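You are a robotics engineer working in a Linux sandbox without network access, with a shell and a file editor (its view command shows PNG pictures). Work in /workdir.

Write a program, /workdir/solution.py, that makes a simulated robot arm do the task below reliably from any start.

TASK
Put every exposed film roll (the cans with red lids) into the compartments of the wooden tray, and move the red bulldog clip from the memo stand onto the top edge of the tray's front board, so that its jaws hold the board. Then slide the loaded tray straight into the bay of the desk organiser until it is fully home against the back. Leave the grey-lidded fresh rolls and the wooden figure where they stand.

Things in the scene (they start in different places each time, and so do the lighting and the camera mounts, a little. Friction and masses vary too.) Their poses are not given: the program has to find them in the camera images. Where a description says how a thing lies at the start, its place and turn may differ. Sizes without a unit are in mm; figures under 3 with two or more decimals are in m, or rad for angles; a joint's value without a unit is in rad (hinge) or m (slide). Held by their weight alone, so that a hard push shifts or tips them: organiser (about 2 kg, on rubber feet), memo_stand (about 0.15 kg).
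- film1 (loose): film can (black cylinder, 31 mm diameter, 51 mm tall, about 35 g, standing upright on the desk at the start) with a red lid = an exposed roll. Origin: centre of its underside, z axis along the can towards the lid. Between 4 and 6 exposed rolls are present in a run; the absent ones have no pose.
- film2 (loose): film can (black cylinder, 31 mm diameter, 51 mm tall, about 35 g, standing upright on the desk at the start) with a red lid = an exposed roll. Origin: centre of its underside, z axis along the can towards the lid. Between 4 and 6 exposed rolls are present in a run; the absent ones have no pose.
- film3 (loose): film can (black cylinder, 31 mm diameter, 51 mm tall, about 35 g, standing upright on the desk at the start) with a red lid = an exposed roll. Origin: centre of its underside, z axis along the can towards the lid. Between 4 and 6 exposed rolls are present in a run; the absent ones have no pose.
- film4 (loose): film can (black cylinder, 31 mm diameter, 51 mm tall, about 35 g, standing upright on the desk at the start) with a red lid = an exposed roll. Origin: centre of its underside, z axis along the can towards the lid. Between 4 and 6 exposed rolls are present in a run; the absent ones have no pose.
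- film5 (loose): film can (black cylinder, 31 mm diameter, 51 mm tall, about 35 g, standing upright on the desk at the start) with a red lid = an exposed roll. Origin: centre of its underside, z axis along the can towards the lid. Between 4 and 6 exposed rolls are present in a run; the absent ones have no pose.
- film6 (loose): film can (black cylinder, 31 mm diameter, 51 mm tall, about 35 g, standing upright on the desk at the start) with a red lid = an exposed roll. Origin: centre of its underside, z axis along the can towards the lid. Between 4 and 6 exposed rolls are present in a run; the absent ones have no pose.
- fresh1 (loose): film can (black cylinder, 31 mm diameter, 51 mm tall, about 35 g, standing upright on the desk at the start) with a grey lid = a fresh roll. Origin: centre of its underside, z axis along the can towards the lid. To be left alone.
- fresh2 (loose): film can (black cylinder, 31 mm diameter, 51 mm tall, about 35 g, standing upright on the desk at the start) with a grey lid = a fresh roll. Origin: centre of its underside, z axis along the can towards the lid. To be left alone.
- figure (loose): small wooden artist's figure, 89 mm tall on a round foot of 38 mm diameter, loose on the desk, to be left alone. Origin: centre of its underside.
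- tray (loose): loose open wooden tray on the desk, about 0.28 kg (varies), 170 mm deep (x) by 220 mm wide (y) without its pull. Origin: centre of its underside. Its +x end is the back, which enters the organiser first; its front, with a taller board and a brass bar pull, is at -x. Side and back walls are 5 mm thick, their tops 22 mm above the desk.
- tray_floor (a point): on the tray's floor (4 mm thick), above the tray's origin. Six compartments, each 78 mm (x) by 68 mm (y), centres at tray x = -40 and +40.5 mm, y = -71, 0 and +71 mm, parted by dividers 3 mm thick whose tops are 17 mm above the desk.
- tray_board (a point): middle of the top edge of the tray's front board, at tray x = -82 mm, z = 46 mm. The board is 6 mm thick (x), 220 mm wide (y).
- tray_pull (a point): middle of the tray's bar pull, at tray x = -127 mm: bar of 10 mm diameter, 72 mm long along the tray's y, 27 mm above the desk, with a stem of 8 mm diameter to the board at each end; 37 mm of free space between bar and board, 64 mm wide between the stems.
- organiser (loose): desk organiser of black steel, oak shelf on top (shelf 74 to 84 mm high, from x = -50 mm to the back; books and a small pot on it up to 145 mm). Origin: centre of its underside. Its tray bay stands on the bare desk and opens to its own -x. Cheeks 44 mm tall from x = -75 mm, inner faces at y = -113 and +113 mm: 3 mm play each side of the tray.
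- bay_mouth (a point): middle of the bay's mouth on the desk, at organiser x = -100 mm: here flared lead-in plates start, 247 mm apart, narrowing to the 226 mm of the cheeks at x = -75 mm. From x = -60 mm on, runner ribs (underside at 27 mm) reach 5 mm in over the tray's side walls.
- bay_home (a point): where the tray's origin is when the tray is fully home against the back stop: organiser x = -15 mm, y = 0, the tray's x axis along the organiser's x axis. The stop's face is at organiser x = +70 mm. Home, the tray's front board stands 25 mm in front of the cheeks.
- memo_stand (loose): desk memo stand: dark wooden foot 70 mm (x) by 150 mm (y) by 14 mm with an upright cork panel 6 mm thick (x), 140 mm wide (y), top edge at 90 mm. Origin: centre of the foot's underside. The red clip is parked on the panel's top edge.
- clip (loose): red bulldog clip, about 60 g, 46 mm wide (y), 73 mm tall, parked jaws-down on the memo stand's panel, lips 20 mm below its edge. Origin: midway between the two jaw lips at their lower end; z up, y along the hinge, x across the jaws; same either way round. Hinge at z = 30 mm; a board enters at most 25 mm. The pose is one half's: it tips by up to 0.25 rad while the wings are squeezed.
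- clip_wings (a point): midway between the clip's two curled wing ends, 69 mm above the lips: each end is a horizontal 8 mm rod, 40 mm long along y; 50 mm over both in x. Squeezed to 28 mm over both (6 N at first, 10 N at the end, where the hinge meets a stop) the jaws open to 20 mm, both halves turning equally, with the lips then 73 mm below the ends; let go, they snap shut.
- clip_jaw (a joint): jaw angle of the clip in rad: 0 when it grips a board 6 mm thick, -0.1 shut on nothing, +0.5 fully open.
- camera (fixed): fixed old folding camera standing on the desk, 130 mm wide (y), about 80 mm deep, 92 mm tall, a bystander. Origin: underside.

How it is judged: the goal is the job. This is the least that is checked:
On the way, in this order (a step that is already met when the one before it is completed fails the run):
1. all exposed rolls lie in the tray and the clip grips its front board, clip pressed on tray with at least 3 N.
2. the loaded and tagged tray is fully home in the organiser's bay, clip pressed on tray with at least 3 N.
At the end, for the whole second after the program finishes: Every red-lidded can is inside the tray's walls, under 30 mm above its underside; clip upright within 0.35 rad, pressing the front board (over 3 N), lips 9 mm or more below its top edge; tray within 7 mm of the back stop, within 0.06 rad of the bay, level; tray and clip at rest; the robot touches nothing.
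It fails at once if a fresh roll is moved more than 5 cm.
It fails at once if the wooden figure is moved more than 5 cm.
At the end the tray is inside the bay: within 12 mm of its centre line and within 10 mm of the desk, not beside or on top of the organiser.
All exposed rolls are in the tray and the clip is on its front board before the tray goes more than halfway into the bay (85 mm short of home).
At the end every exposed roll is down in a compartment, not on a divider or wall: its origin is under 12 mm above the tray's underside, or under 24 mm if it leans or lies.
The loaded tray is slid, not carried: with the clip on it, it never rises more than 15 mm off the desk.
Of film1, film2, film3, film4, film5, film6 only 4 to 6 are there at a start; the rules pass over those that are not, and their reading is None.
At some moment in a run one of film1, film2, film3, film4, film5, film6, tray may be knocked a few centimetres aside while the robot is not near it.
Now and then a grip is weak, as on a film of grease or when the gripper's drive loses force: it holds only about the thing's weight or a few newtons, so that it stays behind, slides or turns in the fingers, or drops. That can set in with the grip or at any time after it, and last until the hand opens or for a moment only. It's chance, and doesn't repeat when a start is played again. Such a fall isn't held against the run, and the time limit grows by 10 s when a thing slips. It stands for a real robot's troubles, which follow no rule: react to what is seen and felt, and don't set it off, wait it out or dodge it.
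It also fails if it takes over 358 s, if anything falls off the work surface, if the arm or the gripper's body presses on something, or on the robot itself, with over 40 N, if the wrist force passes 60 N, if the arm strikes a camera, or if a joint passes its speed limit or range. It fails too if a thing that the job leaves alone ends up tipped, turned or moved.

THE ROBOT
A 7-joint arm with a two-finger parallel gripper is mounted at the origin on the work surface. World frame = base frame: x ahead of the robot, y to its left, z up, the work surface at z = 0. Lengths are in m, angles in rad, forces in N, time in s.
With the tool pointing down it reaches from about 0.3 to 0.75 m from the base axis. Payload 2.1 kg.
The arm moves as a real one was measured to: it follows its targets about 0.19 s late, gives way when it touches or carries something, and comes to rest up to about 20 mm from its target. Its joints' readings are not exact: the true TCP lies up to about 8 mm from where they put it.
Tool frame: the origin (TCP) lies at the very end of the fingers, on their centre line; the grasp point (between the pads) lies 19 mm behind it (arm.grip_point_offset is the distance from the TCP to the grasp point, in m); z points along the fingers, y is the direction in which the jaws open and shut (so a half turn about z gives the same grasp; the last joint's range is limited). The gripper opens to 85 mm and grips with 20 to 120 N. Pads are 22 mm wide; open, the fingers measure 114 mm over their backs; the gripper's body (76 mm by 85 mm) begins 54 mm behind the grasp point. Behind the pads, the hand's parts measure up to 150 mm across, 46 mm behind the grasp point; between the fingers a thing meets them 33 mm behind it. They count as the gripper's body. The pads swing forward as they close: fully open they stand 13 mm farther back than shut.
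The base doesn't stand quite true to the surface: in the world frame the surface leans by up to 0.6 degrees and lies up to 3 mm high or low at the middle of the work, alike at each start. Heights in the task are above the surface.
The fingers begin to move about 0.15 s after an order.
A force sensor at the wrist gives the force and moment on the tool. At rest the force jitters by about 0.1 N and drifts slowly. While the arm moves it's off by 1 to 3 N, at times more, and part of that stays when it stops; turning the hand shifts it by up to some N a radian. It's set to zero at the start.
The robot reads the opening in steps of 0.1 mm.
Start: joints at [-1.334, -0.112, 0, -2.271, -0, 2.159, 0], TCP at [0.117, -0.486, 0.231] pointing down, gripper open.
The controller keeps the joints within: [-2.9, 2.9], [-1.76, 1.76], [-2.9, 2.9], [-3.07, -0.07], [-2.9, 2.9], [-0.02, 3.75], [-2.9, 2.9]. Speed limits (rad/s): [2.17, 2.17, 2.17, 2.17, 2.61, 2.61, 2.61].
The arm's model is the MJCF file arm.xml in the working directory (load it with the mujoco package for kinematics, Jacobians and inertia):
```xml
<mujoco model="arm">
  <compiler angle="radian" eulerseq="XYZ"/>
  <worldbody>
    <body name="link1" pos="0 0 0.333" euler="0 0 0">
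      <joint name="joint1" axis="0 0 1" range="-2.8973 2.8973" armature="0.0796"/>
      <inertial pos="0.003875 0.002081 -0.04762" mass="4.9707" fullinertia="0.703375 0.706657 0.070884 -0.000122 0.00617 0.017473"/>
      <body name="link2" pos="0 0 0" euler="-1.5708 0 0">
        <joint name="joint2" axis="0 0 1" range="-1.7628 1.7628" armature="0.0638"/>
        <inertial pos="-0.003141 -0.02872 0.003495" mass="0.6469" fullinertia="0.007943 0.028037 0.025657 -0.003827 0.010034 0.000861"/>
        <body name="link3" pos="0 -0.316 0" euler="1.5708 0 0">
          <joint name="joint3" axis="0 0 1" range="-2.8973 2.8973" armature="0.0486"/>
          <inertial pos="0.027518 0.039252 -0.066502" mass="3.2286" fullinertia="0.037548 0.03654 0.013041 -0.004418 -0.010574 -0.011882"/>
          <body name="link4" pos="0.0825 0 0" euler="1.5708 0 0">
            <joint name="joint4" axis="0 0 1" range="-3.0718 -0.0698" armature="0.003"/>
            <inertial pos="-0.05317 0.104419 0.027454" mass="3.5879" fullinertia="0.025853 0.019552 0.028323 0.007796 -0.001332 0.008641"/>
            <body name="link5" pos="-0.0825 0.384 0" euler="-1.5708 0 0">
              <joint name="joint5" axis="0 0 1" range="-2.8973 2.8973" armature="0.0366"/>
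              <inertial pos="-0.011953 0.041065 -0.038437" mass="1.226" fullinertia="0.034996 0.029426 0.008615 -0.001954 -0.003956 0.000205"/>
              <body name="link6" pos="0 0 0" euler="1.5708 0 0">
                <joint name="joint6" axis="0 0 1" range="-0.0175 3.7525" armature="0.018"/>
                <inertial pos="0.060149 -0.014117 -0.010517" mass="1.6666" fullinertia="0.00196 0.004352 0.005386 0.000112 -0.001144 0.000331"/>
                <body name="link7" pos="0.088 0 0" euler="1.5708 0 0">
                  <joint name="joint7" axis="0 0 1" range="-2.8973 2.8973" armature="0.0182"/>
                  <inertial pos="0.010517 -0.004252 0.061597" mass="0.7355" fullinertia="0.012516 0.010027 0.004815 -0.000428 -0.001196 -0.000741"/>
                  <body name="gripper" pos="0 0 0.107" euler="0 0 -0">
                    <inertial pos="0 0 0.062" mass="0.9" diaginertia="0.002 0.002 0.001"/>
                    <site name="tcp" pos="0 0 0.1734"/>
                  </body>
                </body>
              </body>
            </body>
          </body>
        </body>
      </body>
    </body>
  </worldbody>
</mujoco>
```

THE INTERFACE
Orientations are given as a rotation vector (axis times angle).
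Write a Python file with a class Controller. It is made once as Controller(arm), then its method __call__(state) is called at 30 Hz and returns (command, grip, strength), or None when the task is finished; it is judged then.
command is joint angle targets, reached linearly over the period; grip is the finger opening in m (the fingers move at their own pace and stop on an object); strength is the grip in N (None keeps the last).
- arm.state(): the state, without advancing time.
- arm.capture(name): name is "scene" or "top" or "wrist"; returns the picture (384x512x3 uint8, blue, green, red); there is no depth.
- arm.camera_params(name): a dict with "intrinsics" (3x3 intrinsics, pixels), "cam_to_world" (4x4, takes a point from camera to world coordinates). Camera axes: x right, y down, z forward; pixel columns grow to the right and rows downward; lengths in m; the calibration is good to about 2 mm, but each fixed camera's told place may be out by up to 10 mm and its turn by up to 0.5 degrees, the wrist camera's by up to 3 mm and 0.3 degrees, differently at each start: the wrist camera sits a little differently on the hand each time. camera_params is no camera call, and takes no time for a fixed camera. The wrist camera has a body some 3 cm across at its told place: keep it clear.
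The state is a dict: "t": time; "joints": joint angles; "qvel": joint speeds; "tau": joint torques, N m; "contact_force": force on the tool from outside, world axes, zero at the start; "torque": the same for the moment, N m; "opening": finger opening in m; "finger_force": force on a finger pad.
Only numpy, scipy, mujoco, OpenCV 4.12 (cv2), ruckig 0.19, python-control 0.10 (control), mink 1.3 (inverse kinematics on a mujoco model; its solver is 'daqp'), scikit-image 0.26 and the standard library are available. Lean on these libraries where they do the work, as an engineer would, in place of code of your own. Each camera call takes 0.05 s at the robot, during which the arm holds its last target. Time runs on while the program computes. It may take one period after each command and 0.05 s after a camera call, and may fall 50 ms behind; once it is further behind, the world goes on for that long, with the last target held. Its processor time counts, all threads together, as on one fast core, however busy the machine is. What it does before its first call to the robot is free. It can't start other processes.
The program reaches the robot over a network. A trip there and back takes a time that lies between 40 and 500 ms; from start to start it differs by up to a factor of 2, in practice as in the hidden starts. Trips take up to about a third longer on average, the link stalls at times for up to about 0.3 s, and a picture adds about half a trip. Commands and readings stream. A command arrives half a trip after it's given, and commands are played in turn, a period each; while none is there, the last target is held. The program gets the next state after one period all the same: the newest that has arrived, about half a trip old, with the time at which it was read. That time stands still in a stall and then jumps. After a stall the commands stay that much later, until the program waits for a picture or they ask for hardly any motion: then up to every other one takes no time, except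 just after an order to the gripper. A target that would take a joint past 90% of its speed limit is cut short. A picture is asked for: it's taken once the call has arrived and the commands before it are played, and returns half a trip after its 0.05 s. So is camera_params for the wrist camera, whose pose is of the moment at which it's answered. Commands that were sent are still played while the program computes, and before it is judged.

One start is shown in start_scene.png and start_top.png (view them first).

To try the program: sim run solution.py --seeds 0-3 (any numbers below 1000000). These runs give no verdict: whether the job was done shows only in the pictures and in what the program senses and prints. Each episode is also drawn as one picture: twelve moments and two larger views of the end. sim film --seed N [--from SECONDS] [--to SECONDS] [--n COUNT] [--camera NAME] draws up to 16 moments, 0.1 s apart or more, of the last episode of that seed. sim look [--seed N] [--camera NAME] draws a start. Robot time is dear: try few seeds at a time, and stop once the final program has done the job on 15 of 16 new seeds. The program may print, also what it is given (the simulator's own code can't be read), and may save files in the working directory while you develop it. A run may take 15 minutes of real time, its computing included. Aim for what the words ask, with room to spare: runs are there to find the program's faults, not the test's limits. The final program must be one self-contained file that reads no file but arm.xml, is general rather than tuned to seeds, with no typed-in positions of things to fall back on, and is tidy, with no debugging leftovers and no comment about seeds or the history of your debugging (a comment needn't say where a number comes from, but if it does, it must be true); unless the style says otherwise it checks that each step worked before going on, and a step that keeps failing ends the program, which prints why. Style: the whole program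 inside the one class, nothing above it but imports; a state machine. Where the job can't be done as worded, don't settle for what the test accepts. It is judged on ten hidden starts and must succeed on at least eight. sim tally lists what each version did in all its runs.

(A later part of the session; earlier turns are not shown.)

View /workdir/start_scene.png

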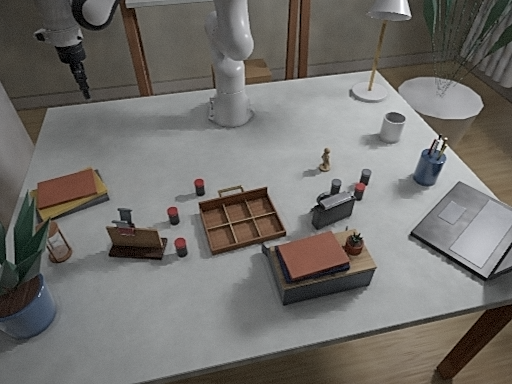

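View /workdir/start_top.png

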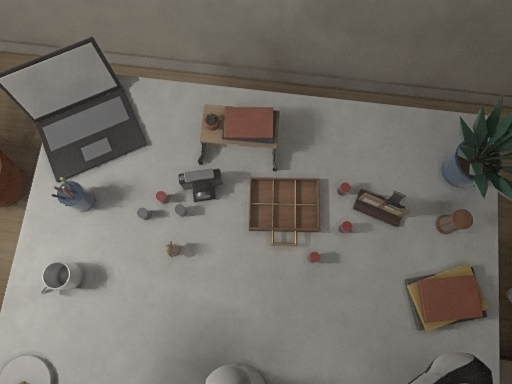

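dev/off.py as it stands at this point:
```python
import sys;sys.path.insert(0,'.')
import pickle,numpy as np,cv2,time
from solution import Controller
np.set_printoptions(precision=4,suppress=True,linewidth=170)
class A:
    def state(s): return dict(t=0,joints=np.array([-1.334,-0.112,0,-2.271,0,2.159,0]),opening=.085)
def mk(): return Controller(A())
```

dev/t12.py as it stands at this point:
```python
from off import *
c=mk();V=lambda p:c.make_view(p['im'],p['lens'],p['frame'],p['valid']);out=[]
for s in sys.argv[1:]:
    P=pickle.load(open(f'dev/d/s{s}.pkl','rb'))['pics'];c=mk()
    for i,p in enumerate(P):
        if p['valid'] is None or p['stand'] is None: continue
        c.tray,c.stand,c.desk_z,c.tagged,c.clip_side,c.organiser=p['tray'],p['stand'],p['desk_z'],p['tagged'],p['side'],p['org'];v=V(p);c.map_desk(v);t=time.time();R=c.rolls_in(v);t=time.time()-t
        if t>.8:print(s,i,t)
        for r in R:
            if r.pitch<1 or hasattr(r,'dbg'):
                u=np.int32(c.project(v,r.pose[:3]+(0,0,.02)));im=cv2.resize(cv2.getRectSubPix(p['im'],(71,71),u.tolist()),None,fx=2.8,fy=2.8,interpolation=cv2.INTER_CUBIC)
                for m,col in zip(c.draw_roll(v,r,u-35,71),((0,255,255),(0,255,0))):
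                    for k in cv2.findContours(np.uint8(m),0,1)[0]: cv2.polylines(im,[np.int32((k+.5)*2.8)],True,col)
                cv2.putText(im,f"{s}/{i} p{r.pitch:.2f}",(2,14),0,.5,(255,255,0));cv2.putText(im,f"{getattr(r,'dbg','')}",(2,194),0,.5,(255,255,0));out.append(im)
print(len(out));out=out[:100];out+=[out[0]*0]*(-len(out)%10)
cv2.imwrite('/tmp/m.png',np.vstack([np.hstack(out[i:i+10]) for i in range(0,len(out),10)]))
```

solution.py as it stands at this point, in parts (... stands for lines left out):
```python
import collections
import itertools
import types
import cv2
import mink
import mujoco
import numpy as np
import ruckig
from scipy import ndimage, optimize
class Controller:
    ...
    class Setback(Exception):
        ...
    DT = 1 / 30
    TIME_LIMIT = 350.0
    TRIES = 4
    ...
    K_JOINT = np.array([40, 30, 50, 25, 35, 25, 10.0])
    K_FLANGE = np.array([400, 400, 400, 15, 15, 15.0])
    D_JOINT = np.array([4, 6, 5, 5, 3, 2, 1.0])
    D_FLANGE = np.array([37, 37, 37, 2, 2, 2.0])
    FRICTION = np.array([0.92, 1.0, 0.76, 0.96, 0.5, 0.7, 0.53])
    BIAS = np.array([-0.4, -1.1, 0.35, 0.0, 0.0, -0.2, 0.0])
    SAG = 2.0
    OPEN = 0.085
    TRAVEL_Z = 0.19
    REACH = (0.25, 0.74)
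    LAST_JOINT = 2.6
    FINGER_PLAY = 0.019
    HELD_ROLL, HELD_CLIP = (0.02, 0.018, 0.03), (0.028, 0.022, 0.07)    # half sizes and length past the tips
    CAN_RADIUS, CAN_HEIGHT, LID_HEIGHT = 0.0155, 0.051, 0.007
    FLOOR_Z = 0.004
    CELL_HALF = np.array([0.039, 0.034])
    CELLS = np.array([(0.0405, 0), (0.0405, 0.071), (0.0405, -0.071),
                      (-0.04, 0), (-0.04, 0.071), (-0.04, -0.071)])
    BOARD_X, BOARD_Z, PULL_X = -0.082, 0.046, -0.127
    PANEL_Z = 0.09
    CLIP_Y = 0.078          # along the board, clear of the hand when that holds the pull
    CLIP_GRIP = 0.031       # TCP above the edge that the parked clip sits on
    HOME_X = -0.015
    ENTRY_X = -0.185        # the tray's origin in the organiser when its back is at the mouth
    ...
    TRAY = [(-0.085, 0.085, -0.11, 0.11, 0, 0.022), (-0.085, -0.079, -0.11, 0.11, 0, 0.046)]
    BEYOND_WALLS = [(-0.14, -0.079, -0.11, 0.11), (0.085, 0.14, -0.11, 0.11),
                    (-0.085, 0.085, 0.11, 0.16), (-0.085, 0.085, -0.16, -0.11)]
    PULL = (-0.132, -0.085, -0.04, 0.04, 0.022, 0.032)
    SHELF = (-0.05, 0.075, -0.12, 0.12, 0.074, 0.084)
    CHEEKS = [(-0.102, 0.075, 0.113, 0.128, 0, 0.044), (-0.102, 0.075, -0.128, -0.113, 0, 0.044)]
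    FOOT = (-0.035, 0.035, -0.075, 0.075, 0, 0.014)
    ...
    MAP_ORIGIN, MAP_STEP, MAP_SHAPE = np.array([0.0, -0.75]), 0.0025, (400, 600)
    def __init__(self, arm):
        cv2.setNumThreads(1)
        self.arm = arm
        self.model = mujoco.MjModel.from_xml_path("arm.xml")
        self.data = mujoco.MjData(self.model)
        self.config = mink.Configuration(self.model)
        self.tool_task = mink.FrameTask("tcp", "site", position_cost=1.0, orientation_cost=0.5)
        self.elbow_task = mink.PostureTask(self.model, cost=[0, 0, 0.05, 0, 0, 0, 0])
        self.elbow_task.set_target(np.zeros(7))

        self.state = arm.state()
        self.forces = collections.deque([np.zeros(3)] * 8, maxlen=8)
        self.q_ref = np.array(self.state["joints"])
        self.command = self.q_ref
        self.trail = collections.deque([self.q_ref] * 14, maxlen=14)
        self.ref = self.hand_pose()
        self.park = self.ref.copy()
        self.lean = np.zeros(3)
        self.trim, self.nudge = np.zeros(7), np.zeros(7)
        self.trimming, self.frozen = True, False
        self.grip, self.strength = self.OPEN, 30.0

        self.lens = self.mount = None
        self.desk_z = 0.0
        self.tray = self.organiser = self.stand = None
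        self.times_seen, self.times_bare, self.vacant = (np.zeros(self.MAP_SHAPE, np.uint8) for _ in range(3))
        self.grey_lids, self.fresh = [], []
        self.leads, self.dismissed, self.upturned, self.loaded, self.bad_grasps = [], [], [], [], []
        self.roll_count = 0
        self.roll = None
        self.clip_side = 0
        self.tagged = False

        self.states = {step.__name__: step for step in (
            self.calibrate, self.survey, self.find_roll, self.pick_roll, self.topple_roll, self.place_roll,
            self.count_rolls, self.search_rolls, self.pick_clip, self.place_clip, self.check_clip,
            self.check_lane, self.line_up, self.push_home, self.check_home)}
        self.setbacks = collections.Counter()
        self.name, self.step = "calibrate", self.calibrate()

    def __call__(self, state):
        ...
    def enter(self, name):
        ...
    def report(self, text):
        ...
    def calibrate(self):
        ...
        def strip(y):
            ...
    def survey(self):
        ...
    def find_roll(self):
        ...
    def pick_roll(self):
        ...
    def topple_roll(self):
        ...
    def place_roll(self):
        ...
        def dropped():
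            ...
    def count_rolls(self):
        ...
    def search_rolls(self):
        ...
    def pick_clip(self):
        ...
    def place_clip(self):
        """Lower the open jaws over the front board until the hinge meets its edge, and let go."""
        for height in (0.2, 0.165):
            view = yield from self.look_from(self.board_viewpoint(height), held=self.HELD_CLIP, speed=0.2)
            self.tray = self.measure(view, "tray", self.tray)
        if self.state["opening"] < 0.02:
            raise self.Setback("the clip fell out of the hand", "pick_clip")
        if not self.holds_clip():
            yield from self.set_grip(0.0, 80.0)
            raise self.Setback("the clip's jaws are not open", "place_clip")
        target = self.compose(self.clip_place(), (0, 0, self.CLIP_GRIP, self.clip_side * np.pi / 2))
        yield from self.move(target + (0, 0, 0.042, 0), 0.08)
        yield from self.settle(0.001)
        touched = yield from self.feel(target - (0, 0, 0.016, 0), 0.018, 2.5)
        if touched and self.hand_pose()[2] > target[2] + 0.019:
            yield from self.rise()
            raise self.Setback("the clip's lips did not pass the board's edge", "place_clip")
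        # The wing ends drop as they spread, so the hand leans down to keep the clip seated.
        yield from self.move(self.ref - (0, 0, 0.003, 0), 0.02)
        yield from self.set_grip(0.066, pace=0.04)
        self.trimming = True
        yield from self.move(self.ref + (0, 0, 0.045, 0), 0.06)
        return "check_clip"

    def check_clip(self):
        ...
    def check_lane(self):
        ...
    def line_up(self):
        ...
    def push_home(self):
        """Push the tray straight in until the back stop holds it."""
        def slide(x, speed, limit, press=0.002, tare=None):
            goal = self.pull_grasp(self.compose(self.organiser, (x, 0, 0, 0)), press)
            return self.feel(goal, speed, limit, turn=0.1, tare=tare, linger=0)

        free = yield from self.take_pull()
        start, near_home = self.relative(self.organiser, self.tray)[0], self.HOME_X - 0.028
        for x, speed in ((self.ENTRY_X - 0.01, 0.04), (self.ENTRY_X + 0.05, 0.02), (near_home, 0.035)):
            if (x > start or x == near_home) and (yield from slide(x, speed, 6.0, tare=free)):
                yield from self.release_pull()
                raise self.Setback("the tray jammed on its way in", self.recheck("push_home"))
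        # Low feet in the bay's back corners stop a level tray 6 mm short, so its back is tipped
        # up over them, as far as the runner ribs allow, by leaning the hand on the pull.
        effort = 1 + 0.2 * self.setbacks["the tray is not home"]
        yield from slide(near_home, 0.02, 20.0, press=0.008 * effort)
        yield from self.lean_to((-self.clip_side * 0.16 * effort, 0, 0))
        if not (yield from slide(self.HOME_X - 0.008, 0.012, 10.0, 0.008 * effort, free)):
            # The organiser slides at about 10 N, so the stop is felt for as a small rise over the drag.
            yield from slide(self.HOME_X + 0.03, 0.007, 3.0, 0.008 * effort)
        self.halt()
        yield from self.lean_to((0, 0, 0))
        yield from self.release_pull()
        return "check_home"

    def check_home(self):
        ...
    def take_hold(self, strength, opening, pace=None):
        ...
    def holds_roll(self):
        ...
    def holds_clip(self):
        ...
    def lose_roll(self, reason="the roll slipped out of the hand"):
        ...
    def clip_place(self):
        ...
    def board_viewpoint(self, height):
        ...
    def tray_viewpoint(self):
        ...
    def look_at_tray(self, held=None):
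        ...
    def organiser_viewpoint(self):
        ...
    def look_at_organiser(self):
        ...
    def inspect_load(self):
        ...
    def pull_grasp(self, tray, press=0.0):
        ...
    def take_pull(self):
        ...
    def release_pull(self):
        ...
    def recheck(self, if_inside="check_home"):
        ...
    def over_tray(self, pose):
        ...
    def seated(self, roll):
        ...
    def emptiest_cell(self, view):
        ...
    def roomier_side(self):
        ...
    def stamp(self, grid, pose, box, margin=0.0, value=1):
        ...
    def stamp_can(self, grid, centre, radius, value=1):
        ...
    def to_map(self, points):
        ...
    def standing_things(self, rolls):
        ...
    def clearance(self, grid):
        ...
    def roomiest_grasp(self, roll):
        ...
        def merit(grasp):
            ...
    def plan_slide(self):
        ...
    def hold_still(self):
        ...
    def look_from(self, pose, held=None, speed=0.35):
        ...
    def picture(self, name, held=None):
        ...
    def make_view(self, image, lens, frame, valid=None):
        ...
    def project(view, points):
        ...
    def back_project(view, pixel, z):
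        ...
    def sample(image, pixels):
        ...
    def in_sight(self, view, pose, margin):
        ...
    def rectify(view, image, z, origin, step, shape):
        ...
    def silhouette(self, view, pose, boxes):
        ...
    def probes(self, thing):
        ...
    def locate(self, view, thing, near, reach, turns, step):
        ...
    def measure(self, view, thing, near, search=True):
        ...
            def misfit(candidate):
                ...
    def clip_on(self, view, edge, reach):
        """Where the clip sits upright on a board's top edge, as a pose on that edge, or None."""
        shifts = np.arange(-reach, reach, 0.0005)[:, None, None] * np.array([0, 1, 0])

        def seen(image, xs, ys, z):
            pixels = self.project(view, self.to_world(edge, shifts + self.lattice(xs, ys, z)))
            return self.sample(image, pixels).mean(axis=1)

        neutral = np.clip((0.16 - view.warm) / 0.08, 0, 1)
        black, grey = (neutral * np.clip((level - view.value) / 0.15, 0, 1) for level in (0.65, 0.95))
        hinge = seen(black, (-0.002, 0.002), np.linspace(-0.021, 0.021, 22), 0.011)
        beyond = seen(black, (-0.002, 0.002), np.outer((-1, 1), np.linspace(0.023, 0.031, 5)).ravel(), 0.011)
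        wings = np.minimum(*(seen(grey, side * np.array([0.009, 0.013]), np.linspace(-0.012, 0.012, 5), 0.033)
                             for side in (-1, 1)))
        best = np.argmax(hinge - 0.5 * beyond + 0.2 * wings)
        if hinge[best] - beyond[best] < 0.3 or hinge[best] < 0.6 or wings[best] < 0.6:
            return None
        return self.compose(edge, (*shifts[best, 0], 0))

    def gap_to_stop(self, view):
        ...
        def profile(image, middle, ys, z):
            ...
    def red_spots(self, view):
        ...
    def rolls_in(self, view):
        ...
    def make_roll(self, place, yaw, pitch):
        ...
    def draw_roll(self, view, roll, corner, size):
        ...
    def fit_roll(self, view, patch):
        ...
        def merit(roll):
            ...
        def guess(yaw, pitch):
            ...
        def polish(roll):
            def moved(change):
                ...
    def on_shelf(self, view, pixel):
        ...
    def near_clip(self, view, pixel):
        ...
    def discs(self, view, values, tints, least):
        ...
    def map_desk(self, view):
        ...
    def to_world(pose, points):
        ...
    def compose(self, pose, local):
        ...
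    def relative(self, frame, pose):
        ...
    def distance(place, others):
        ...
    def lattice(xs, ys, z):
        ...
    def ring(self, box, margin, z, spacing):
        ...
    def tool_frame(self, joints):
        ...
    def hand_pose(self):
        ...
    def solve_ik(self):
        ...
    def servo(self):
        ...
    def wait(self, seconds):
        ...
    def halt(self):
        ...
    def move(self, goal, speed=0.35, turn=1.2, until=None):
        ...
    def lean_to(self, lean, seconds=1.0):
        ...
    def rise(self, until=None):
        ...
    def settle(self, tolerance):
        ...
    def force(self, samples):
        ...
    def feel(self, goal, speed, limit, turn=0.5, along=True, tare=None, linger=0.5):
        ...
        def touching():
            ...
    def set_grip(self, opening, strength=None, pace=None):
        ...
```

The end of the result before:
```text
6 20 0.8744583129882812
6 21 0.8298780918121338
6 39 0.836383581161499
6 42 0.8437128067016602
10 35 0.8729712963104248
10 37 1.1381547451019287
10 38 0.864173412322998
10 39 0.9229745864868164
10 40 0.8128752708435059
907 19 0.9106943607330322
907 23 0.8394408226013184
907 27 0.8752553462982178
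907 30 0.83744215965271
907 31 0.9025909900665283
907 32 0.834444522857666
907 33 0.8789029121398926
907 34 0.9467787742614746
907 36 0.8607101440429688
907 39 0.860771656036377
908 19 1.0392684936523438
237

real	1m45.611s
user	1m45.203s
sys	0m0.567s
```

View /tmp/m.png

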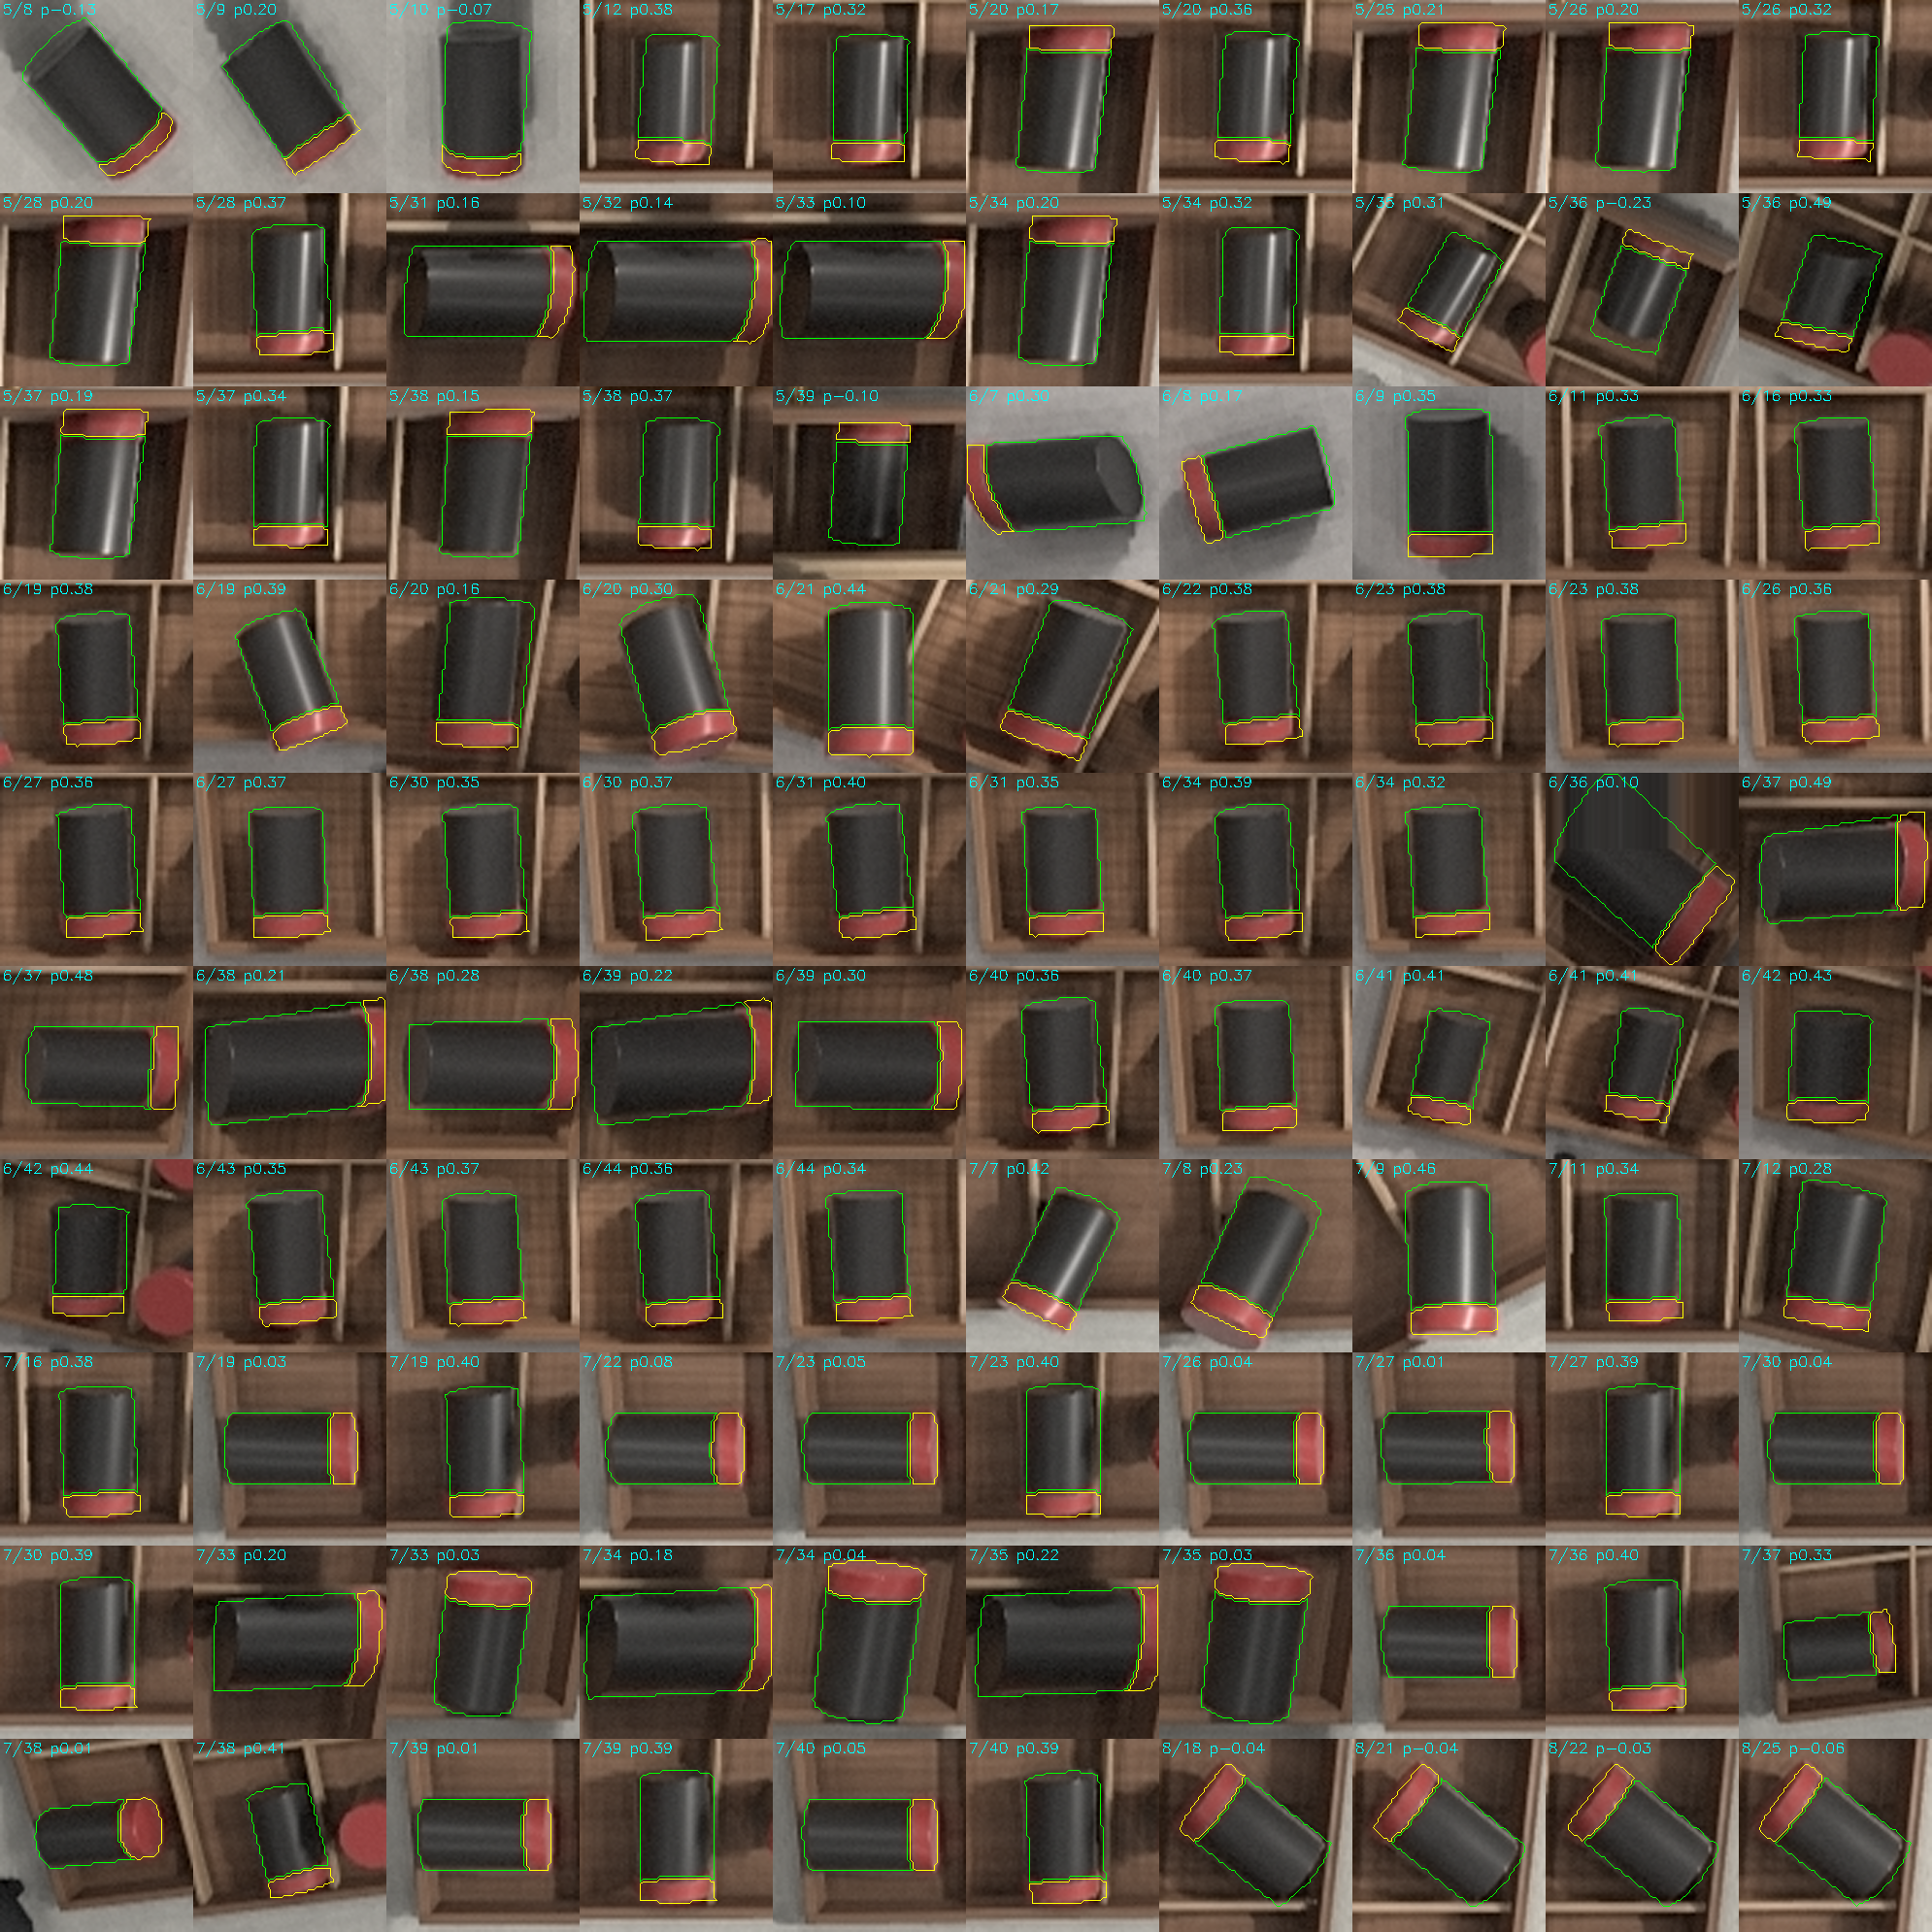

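```bash
cd /workdir && cat > dev/t16.py <<'EOF'
from off import *
import inspect,textwrap,solution
src=textwrap.dedent(inspect.getsource(Controller.clip_on)).replace("    if hinge[best]","    self.dbg=np.round([shifts[best,0,1],hinge[best],beyond[best],wings[best]],3)\n    if hinge[best]",1)
ns=dict(solution.__dict__);exec(src,ns);Controller.clip_on=ns['clip_on']
c=mk();V=lambda p:c.make_view(p['im'],p['lens'],p['frame'],p['valid'])
for s in map(int,sys.argv[1:]):
    P=pickle.load(open(f'dev/d/s{s}.pkl','rb'))['pics']
    for i,p in enumerate(P):
        c.clip_side=p['side'];v=V(p)
        if p['name']=='check_clip' or p['name']=='check_home' and abs(p['frame'][2,3]-P[i-1]['frame'][2,3]+.07)<.02 and P[i-1]['name']=='check_home':
            c.tray=c.measure(v,'tray',p['tray']) if p['name']=='check_clip' else p['tray']
            r=c.clip_on(v,c.clip_place(),.02);a=c.dbg;r2=c.clip_on(v,c.compose(c.tray,(-.082,0,.046,0)),.02);print(s,i,p['name'],r is not None,a,'  neg',r2 is not None,c.dbg)
        if p['name']=='pick_clip':
            e=c.compose(c.measure(v,'stand',p['stand'],P[i-1]['name']!='pick_clip'),(0,0,.09,0));print(s,i,'  stand',c.clip_on(v,e,.06) is not None,c.dbg)
EOF
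python dev/t16.py 1 2 3 4 5 6 7 10; python dev/t12.py 9 10 20
```

View /tmp/m.png

```text
1 29   stand True [-0.016  0.879  0.171  1.   ]
1 30   stand True [-0.017  0.89   0.164  0.998]
1 33 check_clip True [-0.004  0.939  0.176  0.793]   neg False [-0.016  0.     0.     0.026]
1 42 check_home True [-0.017  0.985  0.489  1.   ]   neg False [-0.017  0.018  0.026  0.048]
2 28   stand True [-0.005  1.     0.271  0.993]
2 29   stand True [-0.005  0.998  0.227  0.945]
2 32 check_clip True [0.003 0.997 0.298 0.992]   neg False [-0.016  0.     0.     0.086]
3 28   stand True [0.015 0.988 0.22  1.   ]
3 29   stand True [0.012 0.984 0.225 0.944]
3 32 check_clip True [-0.003  1.     0.331  1.   ]   neg False [0.016 0.    0.    0.146]
4 34   stand True [-0.017  1.     0.412  0.998]
4 35   stand True [-0.02   1.     0.391  1.   ]
4 38 check_clip True [-0.003  1.     0.369  0.982]   neg False [0.009 0.083 0.034 0.   ]
5 29   stand True [0.012 0.993 0.118 1.   ]
5 30   stand True [0.013 0.999 0.156 0.9  ]
5 33 check_clip True [-0.005  0.997  0.414  1.   ]   neg False [0.004 0.224 0.092 0.   ]
5 40 check_home True [0.004 0.984 0.58  1.   ]   neg False [0.018 0.055 0.076 0.157]
6 35   stand True [0.022 0.982 0.174 1.   ]
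6 36   stand True [0.022 0.962 0.228 0.965]
6 39 check_clip True [-0.     0.999  0.243  0.9  ]   neg False [0.008 0.028 0.001 0.   ]
6 46 check_home True [0.001 0.964 0.392 1.   ]   neg False [-0.016  0.     0.     0.015]
7 31   stand True [0.008 1.    0.234 0.999]
7 32   stand True [0.006 0.999 0.229 0.891]
7 35 check_clip True [0.005 0.991 0.562 0.999]   neg False [0.015 0.078 0.054 0.103]
7 42 check_home True [0.003 0.976 0.472 1.   ]   neg False [0.015 0.008 0.011 0.148]
10 30   stand True [-0.02   0.997  0.29   1.   ]
10 31   stand True [-0.021  0.997  0.346  0.988]
10 34 check_clip True [-0.003  0.999  0.405  0.975]   neg False [-0.004  0.06   0.016  0.108]
10 41 check_home False [-0.015  0.974  0.432  0.521]   neg False [-0.002  0.     0.     0.511]
10 43 check_home False [-0.015  0.986  0.449  0.506]   neg False [-0.001  0.     0.     0.489]
10 45 check_home False [-0.015  0.975  0.426  0.505]   neg False [-0.002  0.     0.001  0.499]
10 47 check_home False [-0.015  0.992  0.442  0.505]   neg False [-0.002  0.     0.002  0.483]
10 37 1.0812137126922607
10 38 0.8904845714569092
10 39 0.9305598735809326
10 40 0.8829319477081299
74
```

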